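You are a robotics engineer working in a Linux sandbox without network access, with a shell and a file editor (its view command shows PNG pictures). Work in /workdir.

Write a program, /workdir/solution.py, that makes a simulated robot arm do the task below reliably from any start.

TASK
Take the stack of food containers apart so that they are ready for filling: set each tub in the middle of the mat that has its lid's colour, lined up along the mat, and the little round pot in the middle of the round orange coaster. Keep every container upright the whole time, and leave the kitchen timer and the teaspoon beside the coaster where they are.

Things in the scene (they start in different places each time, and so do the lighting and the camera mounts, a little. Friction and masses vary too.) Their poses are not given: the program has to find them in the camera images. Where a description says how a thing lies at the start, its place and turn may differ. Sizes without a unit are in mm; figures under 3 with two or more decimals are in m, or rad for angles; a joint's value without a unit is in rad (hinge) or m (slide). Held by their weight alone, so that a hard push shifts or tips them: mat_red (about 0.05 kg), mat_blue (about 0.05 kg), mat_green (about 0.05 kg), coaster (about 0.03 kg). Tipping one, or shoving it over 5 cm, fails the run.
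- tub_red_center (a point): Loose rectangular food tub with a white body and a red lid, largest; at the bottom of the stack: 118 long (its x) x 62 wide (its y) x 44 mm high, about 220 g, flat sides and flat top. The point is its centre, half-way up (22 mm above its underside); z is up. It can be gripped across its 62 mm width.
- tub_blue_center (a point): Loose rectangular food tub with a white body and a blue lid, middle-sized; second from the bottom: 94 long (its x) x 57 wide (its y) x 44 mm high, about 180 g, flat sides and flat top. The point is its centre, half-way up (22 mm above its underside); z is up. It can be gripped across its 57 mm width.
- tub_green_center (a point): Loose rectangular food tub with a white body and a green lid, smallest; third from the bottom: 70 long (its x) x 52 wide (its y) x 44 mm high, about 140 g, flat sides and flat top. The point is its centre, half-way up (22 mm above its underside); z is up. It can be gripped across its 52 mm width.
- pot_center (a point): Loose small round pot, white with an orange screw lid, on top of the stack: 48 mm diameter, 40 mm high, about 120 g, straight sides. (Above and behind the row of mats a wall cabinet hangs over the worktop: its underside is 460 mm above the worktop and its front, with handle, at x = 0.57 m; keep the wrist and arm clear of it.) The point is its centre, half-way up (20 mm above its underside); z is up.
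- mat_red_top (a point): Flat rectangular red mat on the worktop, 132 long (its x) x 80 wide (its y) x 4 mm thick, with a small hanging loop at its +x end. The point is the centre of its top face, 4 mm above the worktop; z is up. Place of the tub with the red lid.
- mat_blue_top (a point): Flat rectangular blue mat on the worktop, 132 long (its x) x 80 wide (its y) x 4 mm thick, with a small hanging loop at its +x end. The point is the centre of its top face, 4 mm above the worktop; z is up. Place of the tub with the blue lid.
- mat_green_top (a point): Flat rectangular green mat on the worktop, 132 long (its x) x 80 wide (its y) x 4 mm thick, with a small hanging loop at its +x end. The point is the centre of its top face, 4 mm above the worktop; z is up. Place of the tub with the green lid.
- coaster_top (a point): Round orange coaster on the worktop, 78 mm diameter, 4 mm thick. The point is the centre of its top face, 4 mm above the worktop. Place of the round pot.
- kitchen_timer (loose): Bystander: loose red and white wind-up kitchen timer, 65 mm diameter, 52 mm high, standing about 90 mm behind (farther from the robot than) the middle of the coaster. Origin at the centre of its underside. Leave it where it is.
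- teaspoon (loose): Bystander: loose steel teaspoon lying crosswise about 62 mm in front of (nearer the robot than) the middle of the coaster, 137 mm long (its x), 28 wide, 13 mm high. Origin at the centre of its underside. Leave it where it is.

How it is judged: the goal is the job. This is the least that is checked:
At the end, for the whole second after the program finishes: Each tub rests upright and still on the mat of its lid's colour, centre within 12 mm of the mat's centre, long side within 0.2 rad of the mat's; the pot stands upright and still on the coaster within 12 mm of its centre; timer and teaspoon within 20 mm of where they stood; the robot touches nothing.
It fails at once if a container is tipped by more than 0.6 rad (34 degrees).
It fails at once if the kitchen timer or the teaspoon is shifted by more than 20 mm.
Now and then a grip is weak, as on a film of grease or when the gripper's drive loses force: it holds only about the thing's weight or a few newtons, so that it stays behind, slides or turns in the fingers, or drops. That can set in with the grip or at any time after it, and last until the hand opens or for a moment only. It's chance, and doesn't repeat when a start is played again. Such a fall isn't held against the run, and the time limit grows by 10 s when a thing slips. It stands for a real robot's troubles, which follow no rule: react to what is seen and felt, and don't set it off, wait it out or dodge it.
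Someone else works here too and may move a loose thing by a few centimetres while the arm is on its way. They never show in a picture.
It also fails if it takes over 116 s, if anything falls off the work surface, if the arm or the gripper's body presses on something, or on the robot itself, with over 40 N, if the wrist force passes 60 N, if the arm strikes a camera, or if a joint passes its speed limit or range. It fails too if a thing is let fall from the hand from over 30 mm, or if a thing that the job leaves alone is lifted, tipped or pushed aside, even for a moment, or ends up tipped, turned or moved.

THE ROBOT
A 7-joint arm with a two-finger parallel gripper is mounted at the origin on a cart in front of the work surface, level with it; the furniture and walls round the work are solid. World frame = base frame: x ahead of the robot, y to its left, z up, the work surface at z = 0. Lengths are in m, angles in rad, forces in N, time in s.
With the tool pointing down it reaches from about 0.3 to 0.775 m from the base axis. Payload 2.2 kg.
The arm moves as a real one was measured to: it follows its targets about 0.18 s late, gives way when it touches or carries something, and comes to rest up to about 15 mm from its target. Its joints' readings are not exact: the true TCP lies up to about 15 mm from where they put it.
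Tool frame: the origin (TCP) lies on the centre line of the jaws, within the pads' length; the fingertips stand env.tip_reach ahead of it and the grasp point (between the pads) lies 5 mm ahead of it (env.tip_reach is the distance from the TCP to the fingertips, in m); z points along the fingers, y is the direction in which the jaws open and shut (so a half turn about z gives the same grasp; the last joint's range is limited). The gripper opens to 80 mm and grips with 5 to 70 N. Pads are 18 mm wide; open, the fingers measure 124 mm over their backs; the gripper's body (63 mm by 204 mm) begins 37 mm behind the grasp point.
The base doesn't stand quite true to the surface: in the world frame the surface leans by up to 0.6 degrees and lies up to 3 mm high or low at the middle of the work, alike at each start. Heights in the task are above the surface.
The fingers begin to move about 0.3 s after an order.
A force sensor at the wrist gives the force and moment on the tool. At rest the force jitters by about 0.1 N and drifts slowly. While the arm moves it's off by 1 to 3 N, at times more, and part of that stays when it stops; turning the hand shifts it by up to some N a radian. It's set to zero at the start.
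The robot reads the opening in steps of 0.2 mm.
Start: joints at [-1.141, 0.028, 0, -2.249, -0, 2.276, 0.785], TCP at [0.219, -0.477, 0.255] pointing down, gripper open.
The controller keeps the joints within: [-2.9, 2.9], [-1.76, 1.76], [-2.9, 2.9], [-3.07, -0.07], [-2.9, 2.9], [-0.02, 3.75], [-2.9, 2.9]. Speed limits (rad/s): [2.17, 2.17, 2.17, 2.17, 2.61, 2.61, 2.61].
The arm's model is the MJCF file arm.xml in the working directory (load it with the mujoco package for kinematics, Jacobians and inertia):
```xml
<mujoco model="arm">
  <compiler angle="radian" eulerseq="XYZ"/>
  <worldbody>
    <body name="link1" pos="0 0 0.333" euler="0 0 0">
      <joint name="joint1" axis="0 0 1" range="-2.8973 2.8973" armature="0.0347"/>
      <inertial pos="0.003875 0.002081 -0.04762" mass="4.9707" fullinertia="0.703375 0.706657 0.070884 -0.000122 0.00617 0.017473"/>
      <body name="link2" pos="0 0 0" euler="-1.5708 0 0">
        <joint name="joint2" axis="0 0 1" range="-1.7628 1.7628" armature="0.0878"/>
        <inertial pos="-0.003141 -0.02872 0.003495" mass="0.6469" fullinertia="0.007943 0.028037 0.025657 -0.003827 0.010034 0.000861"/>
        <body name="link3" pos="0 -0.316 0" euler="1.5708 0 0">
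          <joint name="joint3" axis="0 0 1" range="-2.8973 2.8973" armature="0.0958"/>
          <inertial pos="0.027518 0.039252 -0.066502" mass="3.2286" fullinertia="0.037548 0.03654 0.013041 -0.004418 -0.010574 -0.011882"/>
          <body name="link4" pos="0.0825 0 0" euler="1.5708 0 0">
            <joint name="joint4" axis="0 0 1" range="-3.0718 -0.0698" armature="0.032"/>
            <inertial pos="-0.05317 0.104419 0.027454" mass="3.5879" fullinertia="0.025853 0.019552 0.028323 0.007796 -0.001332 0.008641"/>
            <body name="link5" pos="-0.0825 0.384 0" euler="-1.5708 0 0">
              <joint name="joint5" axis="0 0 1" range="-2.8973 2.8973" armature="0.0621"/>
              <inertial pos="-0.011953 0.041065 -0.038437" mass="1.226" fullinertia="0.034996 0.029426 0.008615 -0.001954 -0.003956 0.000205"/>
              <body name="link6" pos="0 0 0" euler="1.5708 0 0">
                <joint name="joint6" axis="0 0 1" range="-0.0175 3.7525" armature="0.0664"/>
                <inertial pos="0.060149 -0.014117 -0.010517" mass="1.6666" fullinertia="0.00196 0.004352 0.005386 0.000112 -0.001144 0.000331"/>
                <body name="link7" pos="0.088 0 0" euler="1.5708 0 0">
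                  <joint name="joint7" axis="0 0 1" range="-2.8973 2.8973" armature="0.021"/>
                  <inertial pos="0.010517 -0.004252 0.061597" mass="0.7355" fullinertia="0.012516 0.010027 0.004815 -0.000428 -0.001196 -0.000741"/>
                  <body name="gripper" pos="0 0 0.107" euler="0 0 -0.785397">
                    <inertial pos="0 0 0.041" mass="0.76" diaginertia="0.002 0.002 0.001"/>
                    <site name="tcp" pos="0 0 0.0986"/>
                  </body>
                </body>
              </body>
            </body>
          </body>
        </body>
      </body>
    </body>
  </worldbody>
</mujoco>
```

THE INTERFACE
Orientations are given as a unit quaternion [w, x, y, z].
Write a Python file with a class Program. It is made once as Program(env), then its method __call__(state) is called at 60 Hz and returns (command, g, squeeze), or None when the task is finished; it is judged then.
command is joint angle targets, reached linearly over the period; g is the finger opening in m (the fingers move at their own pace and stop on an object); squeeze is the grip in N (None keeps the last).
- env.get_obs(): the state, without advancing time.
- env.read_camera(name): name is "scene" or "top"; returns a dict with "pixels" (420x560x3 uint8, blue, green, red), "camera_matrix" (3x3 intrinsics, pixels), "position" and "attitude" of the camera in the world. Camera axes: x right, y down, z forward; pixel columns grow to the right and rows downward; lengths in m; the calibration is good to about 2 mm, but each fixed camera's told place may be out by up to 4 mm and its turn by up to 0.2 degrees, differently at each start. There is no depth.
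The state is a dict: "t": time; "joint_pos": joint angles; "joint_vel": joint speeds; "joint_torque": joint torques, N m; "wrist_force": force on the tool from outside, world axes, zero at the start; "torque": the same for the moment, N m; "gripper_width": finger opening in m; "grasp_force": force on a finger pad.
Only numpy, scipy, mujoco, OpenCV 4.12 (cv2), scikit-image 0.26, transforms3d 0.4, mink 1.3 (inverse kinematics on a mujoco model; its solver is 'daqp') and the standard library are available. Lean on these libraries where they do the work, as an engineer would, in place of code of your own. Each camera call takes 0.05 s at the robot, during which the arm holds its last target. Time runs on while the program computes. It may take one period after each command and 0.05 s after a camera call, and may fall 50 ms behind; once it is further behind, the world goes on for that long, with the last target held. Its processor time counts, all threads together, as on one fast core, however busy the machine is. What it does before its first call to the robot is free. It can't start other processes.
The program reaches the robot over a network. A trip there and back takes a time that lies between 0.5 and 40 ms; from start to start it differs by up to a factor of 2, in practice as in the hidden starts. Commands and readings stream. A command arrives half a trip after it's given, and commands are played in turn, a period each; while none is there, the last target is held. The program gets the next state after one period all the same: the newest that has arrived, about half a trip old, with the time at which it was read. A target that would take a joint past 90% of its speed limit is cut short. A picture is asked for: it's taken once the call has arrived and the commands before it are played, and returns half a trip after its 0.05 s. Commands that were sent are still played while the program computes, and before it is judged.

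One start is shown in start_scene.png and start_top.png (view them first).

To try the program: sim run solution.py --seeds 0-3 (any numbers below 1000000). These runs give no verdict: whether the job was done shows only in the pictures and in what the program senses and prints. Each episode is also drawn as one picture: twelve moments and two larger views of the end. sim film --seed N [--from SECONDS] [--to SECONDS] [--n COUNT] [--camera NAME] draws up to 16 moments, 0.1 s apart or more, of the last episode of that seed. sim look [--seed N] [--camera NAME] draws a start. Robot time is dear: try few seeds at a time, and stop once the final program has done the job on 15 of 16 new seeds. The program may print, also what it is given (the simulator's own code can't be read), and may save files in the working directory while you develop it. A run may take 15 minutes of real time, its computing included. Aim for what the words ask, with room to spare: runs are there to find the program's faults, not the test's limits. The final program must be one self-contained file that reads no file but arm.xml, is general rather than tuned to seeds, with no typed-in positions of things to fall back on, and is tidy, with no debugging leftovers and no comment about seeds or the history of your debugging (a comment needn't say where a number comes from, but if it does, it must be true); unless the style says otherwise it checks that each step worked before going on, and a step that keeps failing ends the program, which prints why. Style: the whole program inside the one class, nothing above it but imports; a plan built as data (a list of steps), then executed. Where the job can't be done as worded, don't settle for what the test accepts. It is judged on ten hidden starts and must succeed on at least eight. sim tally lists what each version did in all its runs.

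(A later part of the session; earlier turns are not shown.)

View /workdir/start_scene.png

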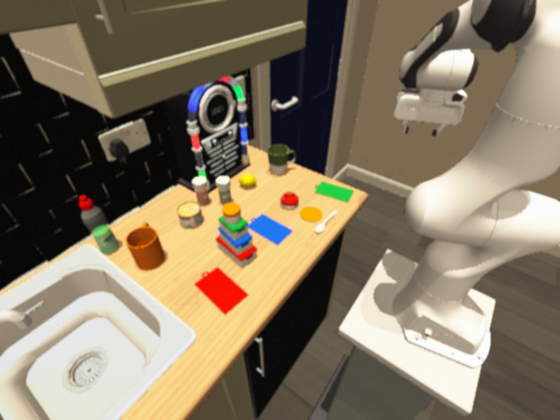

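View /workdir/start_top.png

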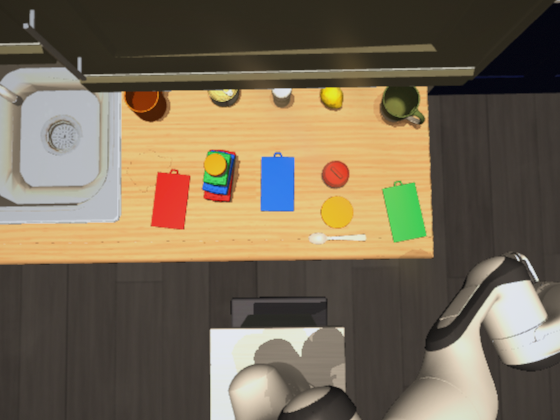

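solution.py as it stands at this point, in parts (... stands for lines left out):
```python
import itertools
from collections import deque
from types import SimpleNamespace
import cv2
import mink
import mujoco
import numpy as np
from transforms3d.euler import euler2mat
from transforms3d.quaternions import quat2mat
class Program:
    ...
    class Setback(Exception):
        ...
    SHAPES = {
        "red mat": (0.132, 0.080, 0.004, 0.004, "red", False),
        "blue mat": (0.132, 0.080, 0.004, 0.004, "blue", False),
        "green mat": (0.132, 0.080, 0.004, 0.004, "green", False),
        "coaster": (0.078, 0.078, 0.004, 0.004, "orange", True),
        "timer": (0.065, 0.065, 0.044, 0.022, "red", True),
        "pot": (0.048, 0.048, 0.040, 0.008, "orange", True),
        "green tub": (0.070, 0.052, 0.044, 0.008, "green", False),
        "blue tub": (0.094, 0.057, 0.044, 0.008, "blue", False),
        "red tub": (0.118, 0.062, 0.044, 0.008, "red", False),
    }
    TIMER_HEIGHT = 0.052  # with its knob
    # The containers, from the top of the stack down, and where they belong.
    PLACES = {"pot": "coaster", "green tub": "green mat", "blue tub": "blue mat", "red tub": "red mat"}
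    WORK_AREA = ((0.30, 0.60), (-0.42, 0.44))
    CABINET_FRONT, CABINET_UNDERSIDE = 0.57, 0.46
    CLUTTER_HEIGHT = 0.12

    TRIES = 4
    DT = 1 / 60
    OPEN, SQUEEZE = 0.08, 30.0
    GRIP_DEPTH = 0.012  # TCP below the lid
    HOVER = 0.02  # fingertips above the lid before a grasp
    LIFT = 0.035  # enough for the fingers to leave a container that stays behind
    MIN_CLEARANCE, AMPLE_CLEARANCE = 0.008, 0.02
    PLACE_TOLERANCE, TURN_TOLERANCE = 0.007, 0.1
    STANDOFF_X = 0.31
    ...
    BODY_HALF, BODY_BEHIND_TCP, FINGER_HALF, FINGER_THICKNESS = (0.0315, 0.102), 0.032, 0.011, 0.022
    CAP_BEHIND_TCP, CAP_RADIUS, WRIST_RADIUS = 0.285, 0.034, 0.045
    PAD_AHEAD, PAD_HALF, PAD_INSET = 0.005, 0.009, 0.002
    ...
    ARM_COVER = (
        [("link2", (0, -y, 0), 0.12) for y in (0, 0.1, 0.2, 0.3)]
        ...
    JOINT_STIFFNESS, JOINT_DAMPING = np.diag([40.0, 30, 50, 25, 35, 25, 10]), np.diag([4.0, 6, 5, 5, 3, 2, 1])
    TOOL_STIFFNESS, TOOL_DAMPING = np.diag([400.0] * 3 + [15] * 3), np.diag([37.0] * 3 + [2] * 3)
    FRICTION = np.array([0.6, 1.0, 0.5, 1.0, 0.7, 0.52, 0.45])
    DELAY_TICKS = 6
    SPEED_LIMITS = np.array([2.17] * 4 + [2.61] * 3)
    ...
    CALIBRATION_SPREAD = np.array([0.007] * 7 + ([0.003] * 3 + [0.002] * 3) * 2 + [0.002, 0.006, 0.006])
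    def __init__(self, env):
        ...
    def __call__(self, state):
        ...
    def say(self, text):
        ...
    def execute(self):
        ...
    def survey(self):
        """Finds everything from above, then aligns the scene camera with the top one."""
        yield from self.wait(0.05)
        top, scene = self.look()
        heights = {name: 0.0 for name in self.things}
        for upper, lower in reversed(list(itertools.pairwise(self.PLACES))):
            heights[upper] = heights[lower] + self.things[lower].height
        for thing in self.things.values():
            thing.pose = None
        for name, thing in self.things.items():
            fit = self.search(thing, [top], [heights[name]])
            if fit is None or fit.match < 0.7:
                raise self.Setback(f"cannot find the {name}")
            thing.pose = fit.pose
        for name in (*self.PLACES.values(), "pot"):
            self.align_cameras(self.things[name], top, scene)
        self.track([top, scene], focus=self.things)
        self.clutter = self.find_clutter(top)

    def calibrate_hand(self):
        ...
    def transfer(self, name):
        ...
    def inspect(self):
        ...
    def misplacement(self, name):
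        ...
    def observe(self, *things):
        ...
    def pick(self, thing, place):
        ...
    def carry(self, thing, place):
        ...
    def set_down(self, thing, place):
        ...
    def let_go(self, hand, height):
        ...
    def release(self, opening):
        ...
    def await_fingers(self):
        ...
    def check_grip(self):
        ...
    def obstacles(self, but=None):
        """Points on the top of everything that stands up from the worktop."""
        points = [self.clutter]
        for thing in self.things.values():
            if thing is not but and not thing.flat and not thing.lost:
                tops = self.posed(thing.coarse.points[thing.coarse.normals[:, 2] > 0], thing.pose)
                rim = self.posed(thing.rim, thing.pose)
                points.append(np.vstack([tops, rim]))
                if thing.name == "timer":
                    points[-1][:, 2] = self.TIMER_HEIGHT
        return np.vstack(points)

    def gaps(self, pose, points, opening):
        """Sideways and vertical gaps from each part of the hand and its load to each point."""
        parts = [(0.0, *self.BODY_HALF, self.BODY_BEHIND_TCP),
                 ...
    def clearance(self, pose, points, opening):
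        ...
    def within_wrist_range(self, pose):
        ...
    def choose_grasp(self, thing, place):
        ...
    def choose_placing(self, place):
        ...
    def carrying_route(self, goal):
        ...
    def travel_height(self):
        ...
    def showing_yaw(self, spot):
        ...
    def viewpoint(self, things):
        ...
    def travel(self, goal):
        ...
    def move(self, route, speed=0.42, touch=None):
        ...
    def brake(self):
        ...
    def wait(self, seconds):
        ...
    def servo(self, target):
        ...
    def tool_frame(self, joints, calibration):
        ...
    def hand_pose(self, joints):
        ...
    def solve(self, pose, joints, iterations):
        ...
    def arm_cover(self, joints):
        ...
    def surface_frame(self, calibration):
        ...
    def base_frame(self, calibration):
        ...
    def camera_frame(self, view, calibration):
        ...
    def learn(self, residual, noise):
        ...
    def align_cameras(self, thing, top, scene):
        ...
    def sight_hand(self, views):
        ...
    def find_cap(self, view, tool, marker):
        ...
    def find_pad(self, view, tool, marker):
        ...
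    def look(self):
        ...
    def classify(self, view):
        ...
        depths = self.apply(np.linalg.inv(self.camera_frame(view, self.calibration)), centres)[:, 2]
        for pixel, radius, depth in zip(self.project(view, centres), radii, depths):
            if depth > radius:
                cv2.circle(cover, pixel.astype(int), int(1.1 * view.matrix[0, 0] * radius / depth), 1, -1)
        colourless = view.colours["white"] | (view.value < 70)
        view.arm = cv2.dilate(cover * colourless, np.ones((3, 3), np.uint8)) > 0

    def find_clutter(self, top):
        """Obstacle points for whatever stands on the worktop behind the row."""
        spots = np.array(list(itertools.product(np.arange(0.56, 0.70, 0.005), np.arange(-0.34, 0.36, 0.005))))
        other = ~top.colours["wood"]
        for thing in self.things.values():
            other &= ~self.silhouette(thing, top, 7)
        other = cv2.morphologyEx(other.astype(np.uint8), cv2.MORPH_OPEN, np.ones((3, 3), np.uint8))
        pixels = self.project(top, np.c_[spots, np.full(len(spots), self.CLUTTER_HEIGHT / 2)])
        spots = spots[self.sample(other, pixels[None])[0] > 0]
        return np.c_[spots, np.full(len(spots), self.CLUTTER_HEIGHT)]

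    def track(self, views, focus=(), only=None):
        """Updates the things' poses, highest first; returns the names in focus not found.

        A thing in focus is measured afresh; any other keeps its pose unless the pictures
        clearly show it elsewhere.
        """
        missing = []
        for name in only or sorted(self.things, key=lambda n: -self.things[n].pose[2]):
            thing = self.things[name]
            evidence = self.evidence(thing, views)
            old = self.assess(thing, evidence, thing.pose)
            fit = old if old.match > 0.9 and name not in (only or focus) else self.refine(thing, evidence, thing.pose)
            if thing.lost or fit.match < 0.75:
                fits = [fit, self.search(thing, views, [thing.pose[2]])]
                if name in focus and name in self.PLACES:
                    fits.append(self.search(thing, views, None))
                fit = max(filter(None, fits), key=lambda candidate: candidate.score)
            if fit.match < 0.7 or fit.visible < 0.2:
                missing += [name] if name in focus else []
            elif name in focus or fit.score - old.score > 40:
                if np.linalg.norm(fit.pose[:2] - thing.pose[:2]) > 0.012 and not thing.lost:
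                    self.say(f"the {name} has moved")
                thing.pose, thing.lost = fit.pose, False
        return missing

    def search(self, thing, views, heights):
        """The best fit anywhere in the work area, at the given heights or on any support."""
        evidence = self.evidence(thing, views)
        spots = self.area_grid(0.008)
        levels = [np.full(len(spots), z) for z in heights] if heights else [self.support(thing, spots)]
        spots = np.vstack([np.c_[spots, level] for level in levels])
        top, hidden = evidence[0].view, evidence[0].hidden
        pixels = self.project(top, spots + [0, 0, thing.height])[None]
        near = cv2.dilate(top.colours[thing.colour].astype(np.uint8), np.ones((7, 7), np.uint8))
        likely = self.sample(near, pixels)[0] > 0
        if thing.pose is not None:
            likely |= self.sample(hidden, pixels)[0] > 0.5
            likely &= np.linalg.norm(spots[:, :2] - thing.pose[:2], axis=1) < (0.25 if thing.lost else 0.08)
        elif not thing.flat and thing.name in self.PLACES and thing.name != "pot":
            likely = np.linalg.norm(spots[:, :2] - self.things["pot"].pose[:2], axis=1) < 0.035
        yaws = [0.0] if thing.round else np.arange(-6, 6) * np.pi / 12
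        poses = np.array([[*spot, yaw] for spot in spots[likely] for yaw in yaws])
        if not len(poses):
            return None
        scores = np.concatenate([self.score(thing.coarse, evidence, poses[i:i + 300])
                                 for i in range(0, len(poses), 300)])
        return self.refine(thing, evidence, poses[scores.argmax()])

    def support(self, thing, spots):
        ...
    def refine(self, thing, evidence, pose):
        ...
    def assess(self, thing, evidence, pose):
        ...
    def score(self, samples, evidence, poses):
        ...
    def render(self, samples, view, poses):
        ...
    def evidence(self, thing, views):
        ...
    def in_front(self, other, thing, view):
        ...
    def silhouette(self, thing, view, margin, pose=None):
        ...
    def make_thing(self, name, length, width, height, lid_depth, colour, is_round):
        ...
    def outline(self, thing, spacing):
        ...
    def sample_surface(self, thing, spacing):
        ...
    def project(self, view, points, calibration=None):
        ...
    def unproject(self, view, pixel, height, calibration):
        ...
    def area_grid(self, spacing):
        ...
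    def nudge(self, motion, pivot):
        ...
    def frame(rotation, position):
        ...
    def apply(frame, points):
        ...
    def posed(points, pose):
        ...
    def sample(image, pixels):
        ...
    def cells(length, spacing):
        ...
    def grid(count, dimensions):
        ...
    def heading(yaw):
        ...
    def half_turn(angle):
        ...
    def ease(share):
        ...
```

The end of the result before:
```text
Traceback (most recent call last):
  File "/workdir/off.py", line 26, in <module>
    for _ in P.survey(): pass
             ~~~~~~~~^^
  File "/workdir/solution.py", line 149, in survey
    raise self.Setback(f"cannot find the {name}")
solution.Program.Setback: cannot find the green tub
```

```bash
cd /workdir; sed -i 's/if fit is None or fit.match < 0.7:/print(name,fit)\n            if fit is None or fit.match < 0.3:/' solution.py; OMP_NUM_THREADS=1 python off.py; sed -i '/print(name,fit)/d' solution.py
```

View /workdir/pics/T.png

```text
red mat namespace(pose=array([ 0.516 ,  0.0052,  0.    , -0.1182]), score=np.float64(1655.5739515481387), visible=np.float64(1.0), match=np.float64(0.9716180990391848))
blue mat namespace(pose=array([ 0.4243, -0.1418,  0.    ,  0.0636]), score=np.float64(1675.0438372136737), visible=np.float64(1.0), match=np.float64(0.972205163613487))
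green mat namespace(pose=array([ 0.4525,  0.1418,  0.    , -0.1182]), score=np.float64(1679.9018271009138), visible=np.float64(1.0), match=np.float64(0.9720412206702685))
coaster namespace(pose=array([0.4162, 0.2555, 0.    , 0.    ]), score=np.float64(767.0159751583602), visible=np.float64(1.0), match=np.float64(0.9665025233599667))
timer namespace(pose=array([0.5062, 0.2463, 0.    , 0.    ]), score=np.float64(395.7127120143431), visible=np.float64(1.0), match=np.float64(0.8137520481732112))
pot namespace(pose=array([0.5885, 0.2633, 0.132 , 0.    ]), score=np.float64(319.5764450555273), visible=np.float64(1.0), match=np.float64(0.8349304482728594))
green tub namespace(pose=array([0.5942, 0.2687, 0.088 , 0.7711]), score=np.float64(-232.66493770329387), visible=np.float64(0.28675730383163756), match=np.float64(0.0))
Traceback (most recent call last):
  File "/workdir/off.py", line 26, in <module>
    for _ in P.survey(): pass
             ~~~~~~~~^^
  File "/workdir/solution.py", line 150, in survey
    raise self.Setback(f"cannot find the {name}")
solution.Program.Setback: cannot find the green tub
```

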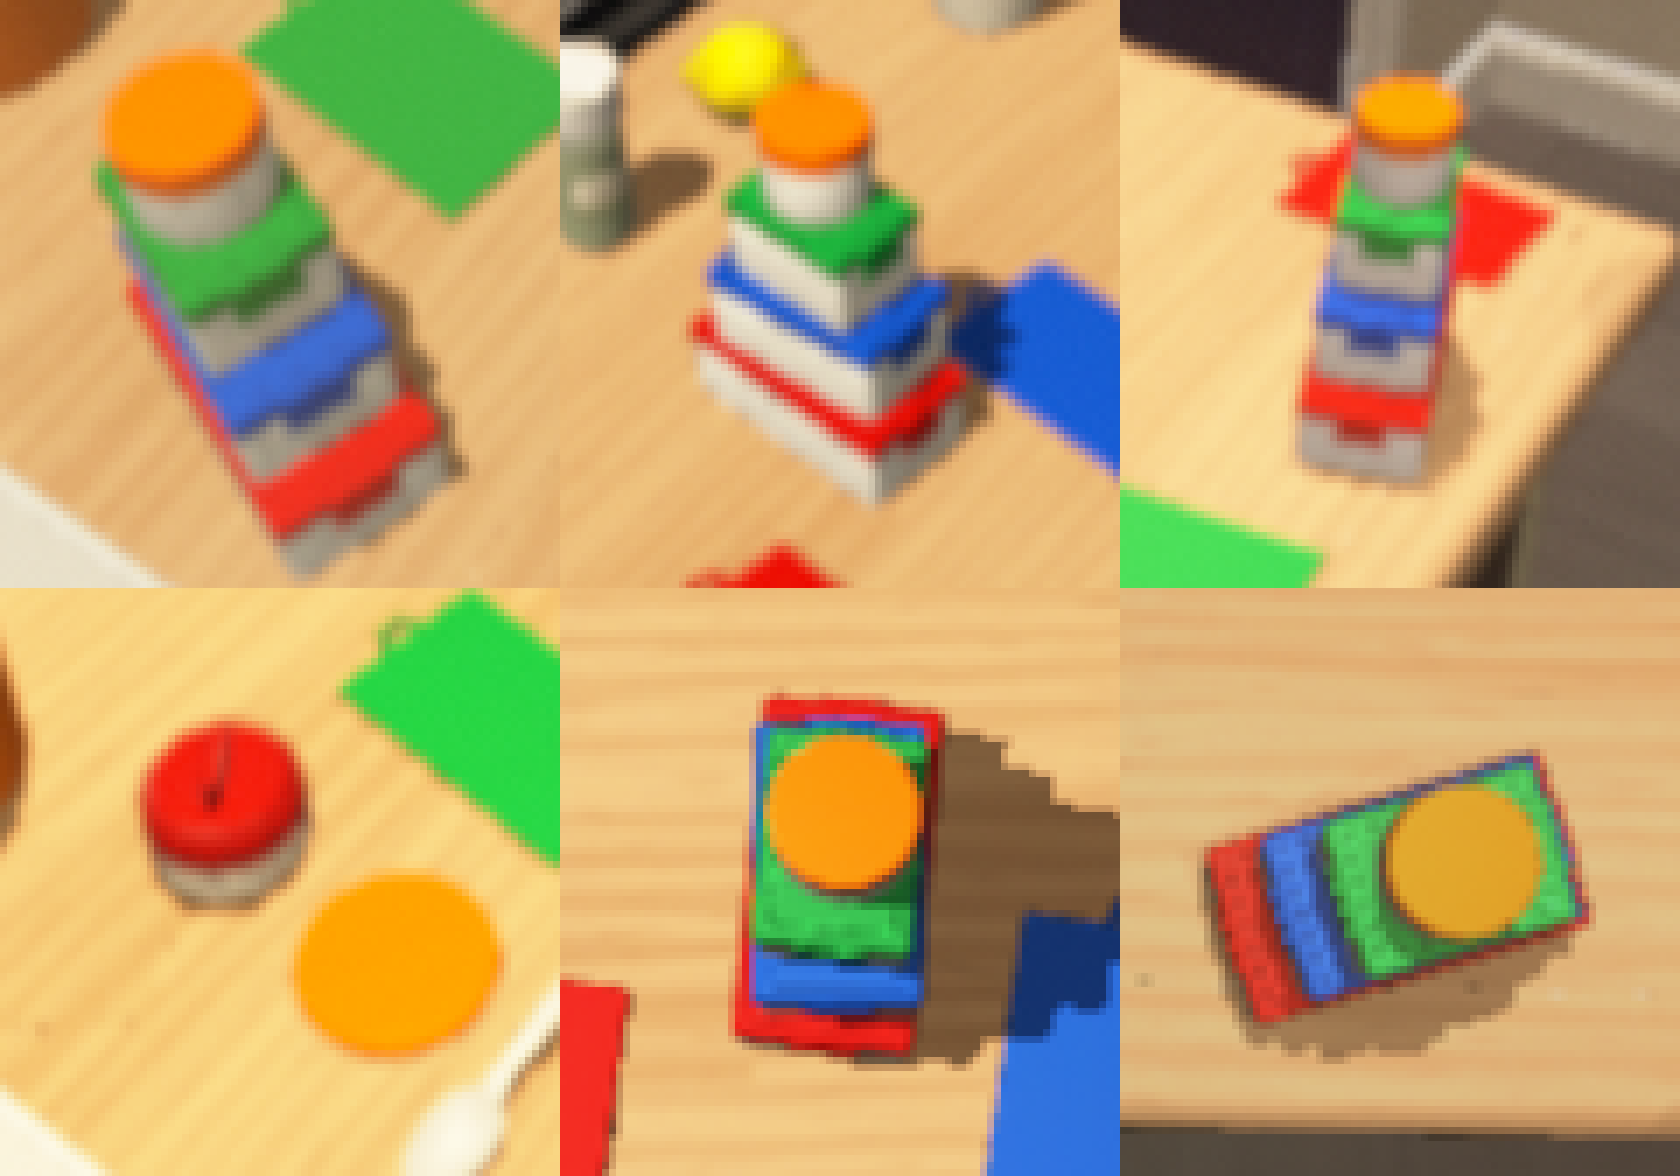

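```bash
cd /workdir; python - <<'E'
s=open('solution.py').read()
s=s.replace("((0.30, 0.60), (-0.42, 0.44))","((0.30, 0.57), (-0.42, 0.44))")
a=s.index("        heights = {name: 0.0");b=s.index("        for name in (*self.PLACES.values(), \"pot\")")
s=s[:a]+'''        for thing in self.things.values():
            thing.pose = None
        for name, thing in self.things.items():
            if name in self.PLACES:
                below = list(self.PLACES)[list(self.PLACES).index(name) + 1:]
                height = sum(self.things[lower].height for lower in below)
                fit = self.search(thing, [top], height, self.find_stack(top), 0.05)
            else:
                fit = self.search(thing, [top], 0.0, np.zeros(2), np.inf)
            if fit is None or fit.match < 0.3:
                raise self.Setback(f"cannot find the {name}")
            thing.pose = fit.pose
'''+s[b:]
a=s.index("    def search(");b=s.index("        yaws = [0.0] if thing.round")
s=s[:a]+'''    def search(self, thing, views, height, near, radius):
        """The best fit within a radius, at the given height or, if None, on any support."""
        evidence = self.evidence(thing, views)
        spots = self.area_grid(0.008)
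        spots = spots[np.linalg.norm(spots - near, axis=1) < radius]
        spots = np.c_[spots, self.support(thing, spots) if height is None else np.full(len(spots), height)]
        top, hidden = evidence[0].view, evidence[0].hidden
        possible = cv2.dilate(top.colours[thing.colour] + hidden, np.ones((7, 7), np.uint8))
        likely = self.sample(possible, self.project(top, spots + [0, 0, thing.height])[None])[0] > 0
'''+s[b:]
s=s.replace('''                fits = [fit, self.search(thing, views, [thing.pose[2]])]
                if name in focus and name in self.PLACES:
                    fits.append(self.search(thing, views, None))
''','''                fits = [fit, self.search(thing, views, thing.pose[2], thing.pose[:2], 0.07)]
                if name in focus and name in self.PLACES:
                    fits.append(self.search(thing, views, None, thing.pose[:2], 0.2))
''')
s=s.replace('''    def find_clutter(''','''    def find_stack(self, top):
        """The rough place of the stack: where all four lid colours meet, the mats aside."""
        free = ~np.any([self.silhouette(thing, top, 5) for name, thing in self.things.items()
                        if name not in self.PLACES], axis=0)
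        counts = [cv2.GaussianBlur((top.colours[self.things[name].colour] & free).astype(np.float32), (0, 0), 10)
                  for name in self.PLACES]
        spots = self.area_grid(0.008)
        pixels = self.project(top, np.c_[spots, np.full(len(spots), 0.13)])
        return spots[self.sample(np.prod(counts, axis=0), pixels[None]).argmax()]

    def find_clutter(''')
open('solution.py','w').write(s)
E
OMP_NUM_THREADS=1 python off.py
```

View /workdir/pics/T.png

```text
data/s0_920.pkl 0.92 [-1.4405  1.4048  0.6623  0.174   0.1768 -0.7974 -0.1157 -2.2184 -0.2953]
  red mat    [ 0.5155  0.0052  0.     -0.1182] match 0.97 0.87 vis 1.00 1.00 [0.5 0.  0. ] [0.  0.7 0. ]
  blue mat   [ 0.4243 -0.1423  0.      0.0636] match 0.97 0.86 vis 1.00 1.00 [0.  0.5 0. ] [0.7 0.  0. ]
  green mat  [ 0.4525  0.1413  0.     -0.1182] match 0.97 0.90 vis 1.00 1.00 [0. 0. 0.] [0. 0. 0.]
  coaster    [0.4157 0.255  0.     0.    ] match 0.97 0.95 vis 1.00 1.00 [0.5 0.  0. ] [0. 0. 0.]
  timer      [0.5062 0.2481 0.     0.    ] match 0.81 0.60 vis 1.00 1.00 [ 0.  -1.8  0. ] [-1.8  2.5  0. ]
  pot        [ 0.4145 -0.3057  0.132   0.    ] match 0.85 0.73 vis 1.00 1.00 [0. 0. 0.] [0.  0.7 0. ]
  green tub  [ 0.4097 -0.3062  0.088  -0.3618] match 0.74 0.81 vis 0.39 0.67 [0.5 0.  0. ] [-2.3  1.3 51.4]
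  blue tub   [ 0.407  -0.3068  0.044  -0.4066] match 0.62 0.71 vis 0.23 0.47 [ 0.   0.5 10.6] [  2.5  -6.  -63.8]
  red tub    [ 0.4033 -0.3118  0.     -0.5643] match 0.46 0.50 vis 0.13 0.47 [0. 0. 0.] [ 4.3  6.5 20.3]
data/s1_917.pkl 0.92 [-0.1851 -1.5116 -1.143   0.0972  0.4167 -0.2744 -0.0628  4.0133  0.1099]
  red mat    [ 0.4513 -0.0115  0.      0.0348] match 0.98 0.90 vis 1.00 1.00 [0. 0. 0.] [0. 0. 0.]
  blue mat   [ 0.428  0.297  0.    -0.136] match 0.96 0.91 vis 1.00 1.00 [0. 0. 0.] [0.  0.5 0. ]
  green mat  [ 0.4405 -0.1468  0.      0.1815] match 0.98 0.92 vis 1.00 1.00 [0. 0. 0.] [0.7 0.  7.6]
  coaster    [0.4285 0.1518 0.     0.    ] match 0.97 0.96 vis 1.00 1.00 [0.  0.5 0. ] [0.5 0.  0. ]
  timer      [0.516  0.1544 0.     0.    ] match 0.85 0.62 vis 1.00 1.00 [ 0.  -0.7  0. ] [0. 3. 0.]
  pot        [ 0.4342 -0.2975  0.132   0.    ] match 0.86 0.75 vis 1.00 1.00 [0. 0. 0.] [ 0.  -0.5  0. ]
  green tub  [ 0.4342 -0.2967  0.088   0.0857] match 0.83 0.82 vis 0.40 0.65 [0. 0. 0.] [-0.7 -0.5  0. ]
  blue tub   [ 0.4347 -0.3005  0.044   0.0511] match 0.71 0.73 vis 0.21 0.46 [-0.5  0.   0. ] [ 0.7 -5.5 10.6]
  red tub    [ 0.4355 -0.2965  0.      0.0119] match 0.69 0.60 vis 0.26 0.50 [0. 0. 0.] [-1.7 -1.2 83.1]
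data/s2_916.pkl 0.97 [ 2.0421  0.7292  0.2624  0.1181 -0.4957  0.5602  0.083   0.9925 -0.4503]
  red mat    [ 0.4422 -0.1548  0.     -0.1982] match 0.98 0.90 vis 1.00 1.00 [0. 0. 0.] [ 0.5 -0.5  0. ]
  blue mat   [ 0.4833 -0.0097  0.      0.0909] match 0.97 0.87 vis 1.00 1.00 [0. 0. 0.] [-0.5  0.5  0. ]
  green mat  [ 0.516   0.1622  0.     -0.133 ] match 0.97 0.92 vis 1.00 0.99 [-0.5  0.   0. ] [ 0.5  0.7 18.2]
  coaster    [ 0.4445 -0.2852  0.      0.    ] match 0.97 0.94 vis 1.00 1.00 [0. 0. 0.] [-0.5  0.   0. ]
  timer      [ 0.5338 -0.2865  0.      0.    ] match 0.80 0.57 vis 1.00 1.00 [ 0.  -0.5  0. ] [-1.8  3.   0. ]
  pot        [0.4595 0.3025 0.132  0.    ] match 0.89 0.83 vis 1.00 1.00 [0. 0. 0.] [-0.5 -0.5  0. ]
  green tub  [ 0.4577  0.3037  0.088  -0.3475] match 0.88 0.77 vis 0.38 0.46 [0.5 0.  0. ] [ -0.5  -0.7 -34.3]
  blue tub   [ 0.4538  0.3035  0.044  -0.381 ] match 0.75 0.72 vis 0.26 0.31 [0.  0.7 0. ] [  0.   -3.  -48.9]
  red tub    [ 0.4515  0.3027  0.     -0.355 ] match 0.76 0.65 vis 0.21 0.25 [ 0.   0.5 11.9] [ -1.8  -1.8 -49.2]
data/s3_918.pkl 0.85 [ 0.8587 -0.4626  1.8954 -0.3646 -0.5935 -0.5821  0.5768  1.0992 -0.1875]
  red mat    [ 0.4348  0.1393  0.     -0.1633] match 0.98 0.93 vis 1.00 1.00 [0.5 0.  0. ] [0. 0. 0.]
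  blue mat   [ 0.4445 -0.0772  0.     -0.1785] match 0.97 0.91 vis 1.00 0.95 [0. 0. 0.] [ 0.7  1.2 18.2]
  green mat  [ 0.4077 -0.2913  0.      0.053 ] match 0.98 0.89 vis 1.00 1.00 [0. 0. 0.] [ 0.   0.  -7.6]
  coaster    [0.4545 0.2845 0.     0.    ] match 0.96 0.97 vis 1.00 1.00 [0. 0. 0.] [-0.7 -0.5  0. ]
  timer      [0.545 0.281 0.    0.   ] match 0.80 0.67 vis 1.00 1.00 [ 0.  -1.3  0. ] [-0.7  1.8  0. ]
  pot        [0.5265 0.0115 0.132  0.    ] match 0.88 0.82 vis 1.00 1.00 [0. 0. 0.] [0.  0.5 0. ]
  green tub  [ 0.5228  0.0131  0.088  -0.1304] match 0.77 0.76 vis 0.32 0.63 [ 0.   0.5 28.6] [ -0.7   0.  -48.6]
  blue tub   [ 0.5217  0.0125  0.044  -0.0681] match 0.64 0.77 vis 0.15 0.47 [-0.5  1.2 10.6] [ 0.5 -1.8 14.9]
  red tub    [ 0.5252  0.015   0.     -0.1102] match 0.65 0.69 vis 0.11 0.41 [ 0.  -1.2  0. ] [ -1.8  -0.7 -42.4]
data/s4_957.pkl 0.96 [-1.0604 -1.5809 -1.8928  1.1586  0.3058 -1.1113  0.1097  5.9802 -2.6472]
  red mat    [ 0.4563 -0.2872  0.     -0.0909] match 0.96 0.80 vis 1.00 1.00 [0. 0. 0.] [0.5 0.7 7.6]
  blue mat   [ 0.433   0.1578  0.     -0.1815] match 0.96 0.88 vis 1.00 1.00 [0. 0. 0.] [-0.5 -1.2  0. ]
  green mat  [ 0.4422 -0.135   0.      0.1436] match 0.98 0.88 vis 1.00 1.00 [-0.5  0.  -7.6] [-0.5  0.   0. ]
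  coaster    [0.425 0.016 0.    0.   ] match 0.97 0.94 vis 1.00 1.00 [-0.5  0.5  0. ] [ 0.  -0.7  0. ]
  timer      [0.5117 0.0125 0.     0.    ] match 0.84 0.52 vis 1.00 1.00 [ 0.  -0.5  0. ] [-3.  6.  0.]
  pot        [0.521  0.3023 0.132  0.    ] match 0.81 0.76 vis 1.00 1.00 [ 0.  -0.7  0. ] [0.  0.5 0. ]
  green tub  [ 0.5195  0.3057  0.088  -0.2418] match 0.71 0.73 vis 0.37 0.49 [0. 0. 0.] [  -1.8   -2.5 -122.9]
  blue tub   [ 0.521   0.3045  0.044  -0.1235] match 0.59 0.54 vis 0.26 0.28 [0. 0. 0.] [   1.2   -7.2 -153.2]
  red tub    [ 0.519   0.3135  0.     -0.0729] match 0.58 0.48 vis 0.13 0.30 [ 0.   0.  -8.5] [  -6.5  -15.7 -384.7]
data/s5_954.pkl 0.84 [-0.7794 -0.2566 -1.149   0.6838  0.407  -1.1099 -0.325   5.1033 -0.7219]
  red mat    [ 0.4902  0.1603  0.     -0.1709] match 0.96 0.88 vis 1.00 1.00 [ 0.   0.  -7.6] [-0.5  0.5  0. ]
  blue mat   [ 0.497  -0.132   0.     -0.1364] match 0.96 0.88 vis 1.00 0.23 [-0.5  0.   7.6] [ 3.   5.5 56.1]
  green mat  [ 0.4515  0.311   0.     -0.0561] match 0.98 0.92 vis 1.00 1.00 [0. 0. 0.] [0.  0.  7.6]
  coaster    [ 0.4125 -0.2458  0.      0.    ] match 0.97 0.90 vis 1.00 1.00 [0. 0. 0.] [ 1.7 -1.2  0. ]
  timer      [ 0.5035 -0.2428  0.      0.    ] match 0.80 0.48 vis 1.00 1.00 [0. 0. 0.] [-1.2  3.   0. ]
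  pot        [0.433  0.0078 0.132  0.    ] match 0.91 0.73 vis 1.00 1.00 [0. 0. 0.] [0.  0.5 0. ]
  green tub  [ 0.4342  0.009   0.088  -0.2961] match 0.87 0.69 vis 0.32 0.59 [0. 0. 0.] [ -0.7  -0.5 -20. ]
  blue tub   [ 0.4378  0.009   0.044  -0.3001] match 0.76 0.65 vis 0.15 0.27 [-0.5 -0.5 10.6] [  6.5 -13.8 -89.4]
  red tub    [ 0.4337  0.0103  0.     -0.2737] match 0.84 0.38 vis 0.11 0.30 [0. 0. 0.] [  -6.5  -12.7 -384.7]
data/s6_960.pkl 0.82 [-0.7269 -0.5203 -0.8339  0.0978  0.2799 -0.1842 -0.2266  1.308  -0.5815]
  red mat    [ 0.4428 -0.3217  0.     -0.0455] match 0.97 0.82 vis 1.00 0.31 [-0.5  0.   0. ] [   1.7   -1.7 -106.1]
  blue mat   [ 0.4582  0.108   0.     -0.0636] match 0.96 0.89 vis 1.00 1.00 [0. 0. 0.] [0.  0.7 0. ]
  green mat  [ 0.4218 -0.0175  0.      0.1182] match 0.99 0.92 vis 1.00 1.00 [0. 0. 0.] [0. 0. 0.]
  coaster    [0.4083 0.22   0.     0.    ] match 0.95 0.94 vis 1.00 1.00 [0. 0. 0.] [0. 0. 0.]
  timer      [0.497  0.2205 0.     0.    ] match 0.80 0.62 vis 1.00 1.00 [ 0.2 -1.2  0. ] [0.  2.5 0. ]
  pot        [ 0.3937 -0.1787  0.132   0.    ] match 0.85 0.77 vis 1.00 1.00 [0. 0. 0.] [0. 0. 0.]
  green tub  [ 0.3935 -0.1795  0.088  -1.2376] match 0.82 0.76 vis 0.30 0.50 [  0.   0. -20.] [ 0.8  0.  37.1]
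  blue tub   [ 0.3928 -0.1762  0.044  -1.2601] match 0.72 0.66 vis 0.16 0.38 [ 0.   0.  10.6] [ 2.5 -3.5 53.2]
  red tub    [ 0.3922 -0.1732  0.     -1.2581] match 0.72 0.60 vis 0.12 0.34 [0. 0. 0.] [ 0.5  1.8 59.3]
data/s7_963.pkl 0.99 [ 1.3455  0.1216  0.4149 -0.3037 -0.2911 -0.0791  0.1066  1.077  -0.9358]
  red mat    [ 0.5278  0.2765  0.     -0.1091] match 0.98 0.90 vis 1.00 1.00 [0. 0. 0.] [ 0.   0.  -7.6]
  blue mat   [0.4815 0.0077 0.     0.1288] match 0.98 0.87 vis 1.00 1.00 [0. 0. 0.] [-0.7  0.   7.6]
  green mat  [ 0.4863 -0.2458  0.      0.0258] match 0.98 0.93 vis 1.00 0.61 [ 0.   0.  -7.6] [ 0.7  1.2 53. ]
  coaster    [0.4163 0.14   0.     0.    ] match 0.96 0.95 vis 1.00 1.00 [0. 0. 0.] [ 0.  -0.5  0. ]
  timer      [0.5073 0.132  0.     0.    ] match 0.84 0.55 vis 1.00 1.00 [ 0.  -0.5  0. ] [-3.6  4.8  0. ]
  pot        [ 0.513  -0.1362  0.132   0.    ] match 0.86 0.75 vis 1.00 1.00 [0. 0. 0.] [ 0.  -1.2  0. ]
  green tub  [ 0.5125 -0.1355  0.088   0.    ] match 0.66 0.73 vis 0.36 0.65 [ 0.   0.  14.3] [0.  0.5 0. ]
  blue tub   [ 0.513  -0.1405  0.044  -0.0277] match 0.64 0.68 vis 0.15 0.42 [  0.    0.  -10.6] [  1.8  -5.3 -78.7]
  red tub    [ 0.5115 -0.1345  0.     -0.0169] match 0.65 0.54 vis 0.25 0.52 [0.  0.  8.5] [ -3.   -0.7 -50.8]
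```

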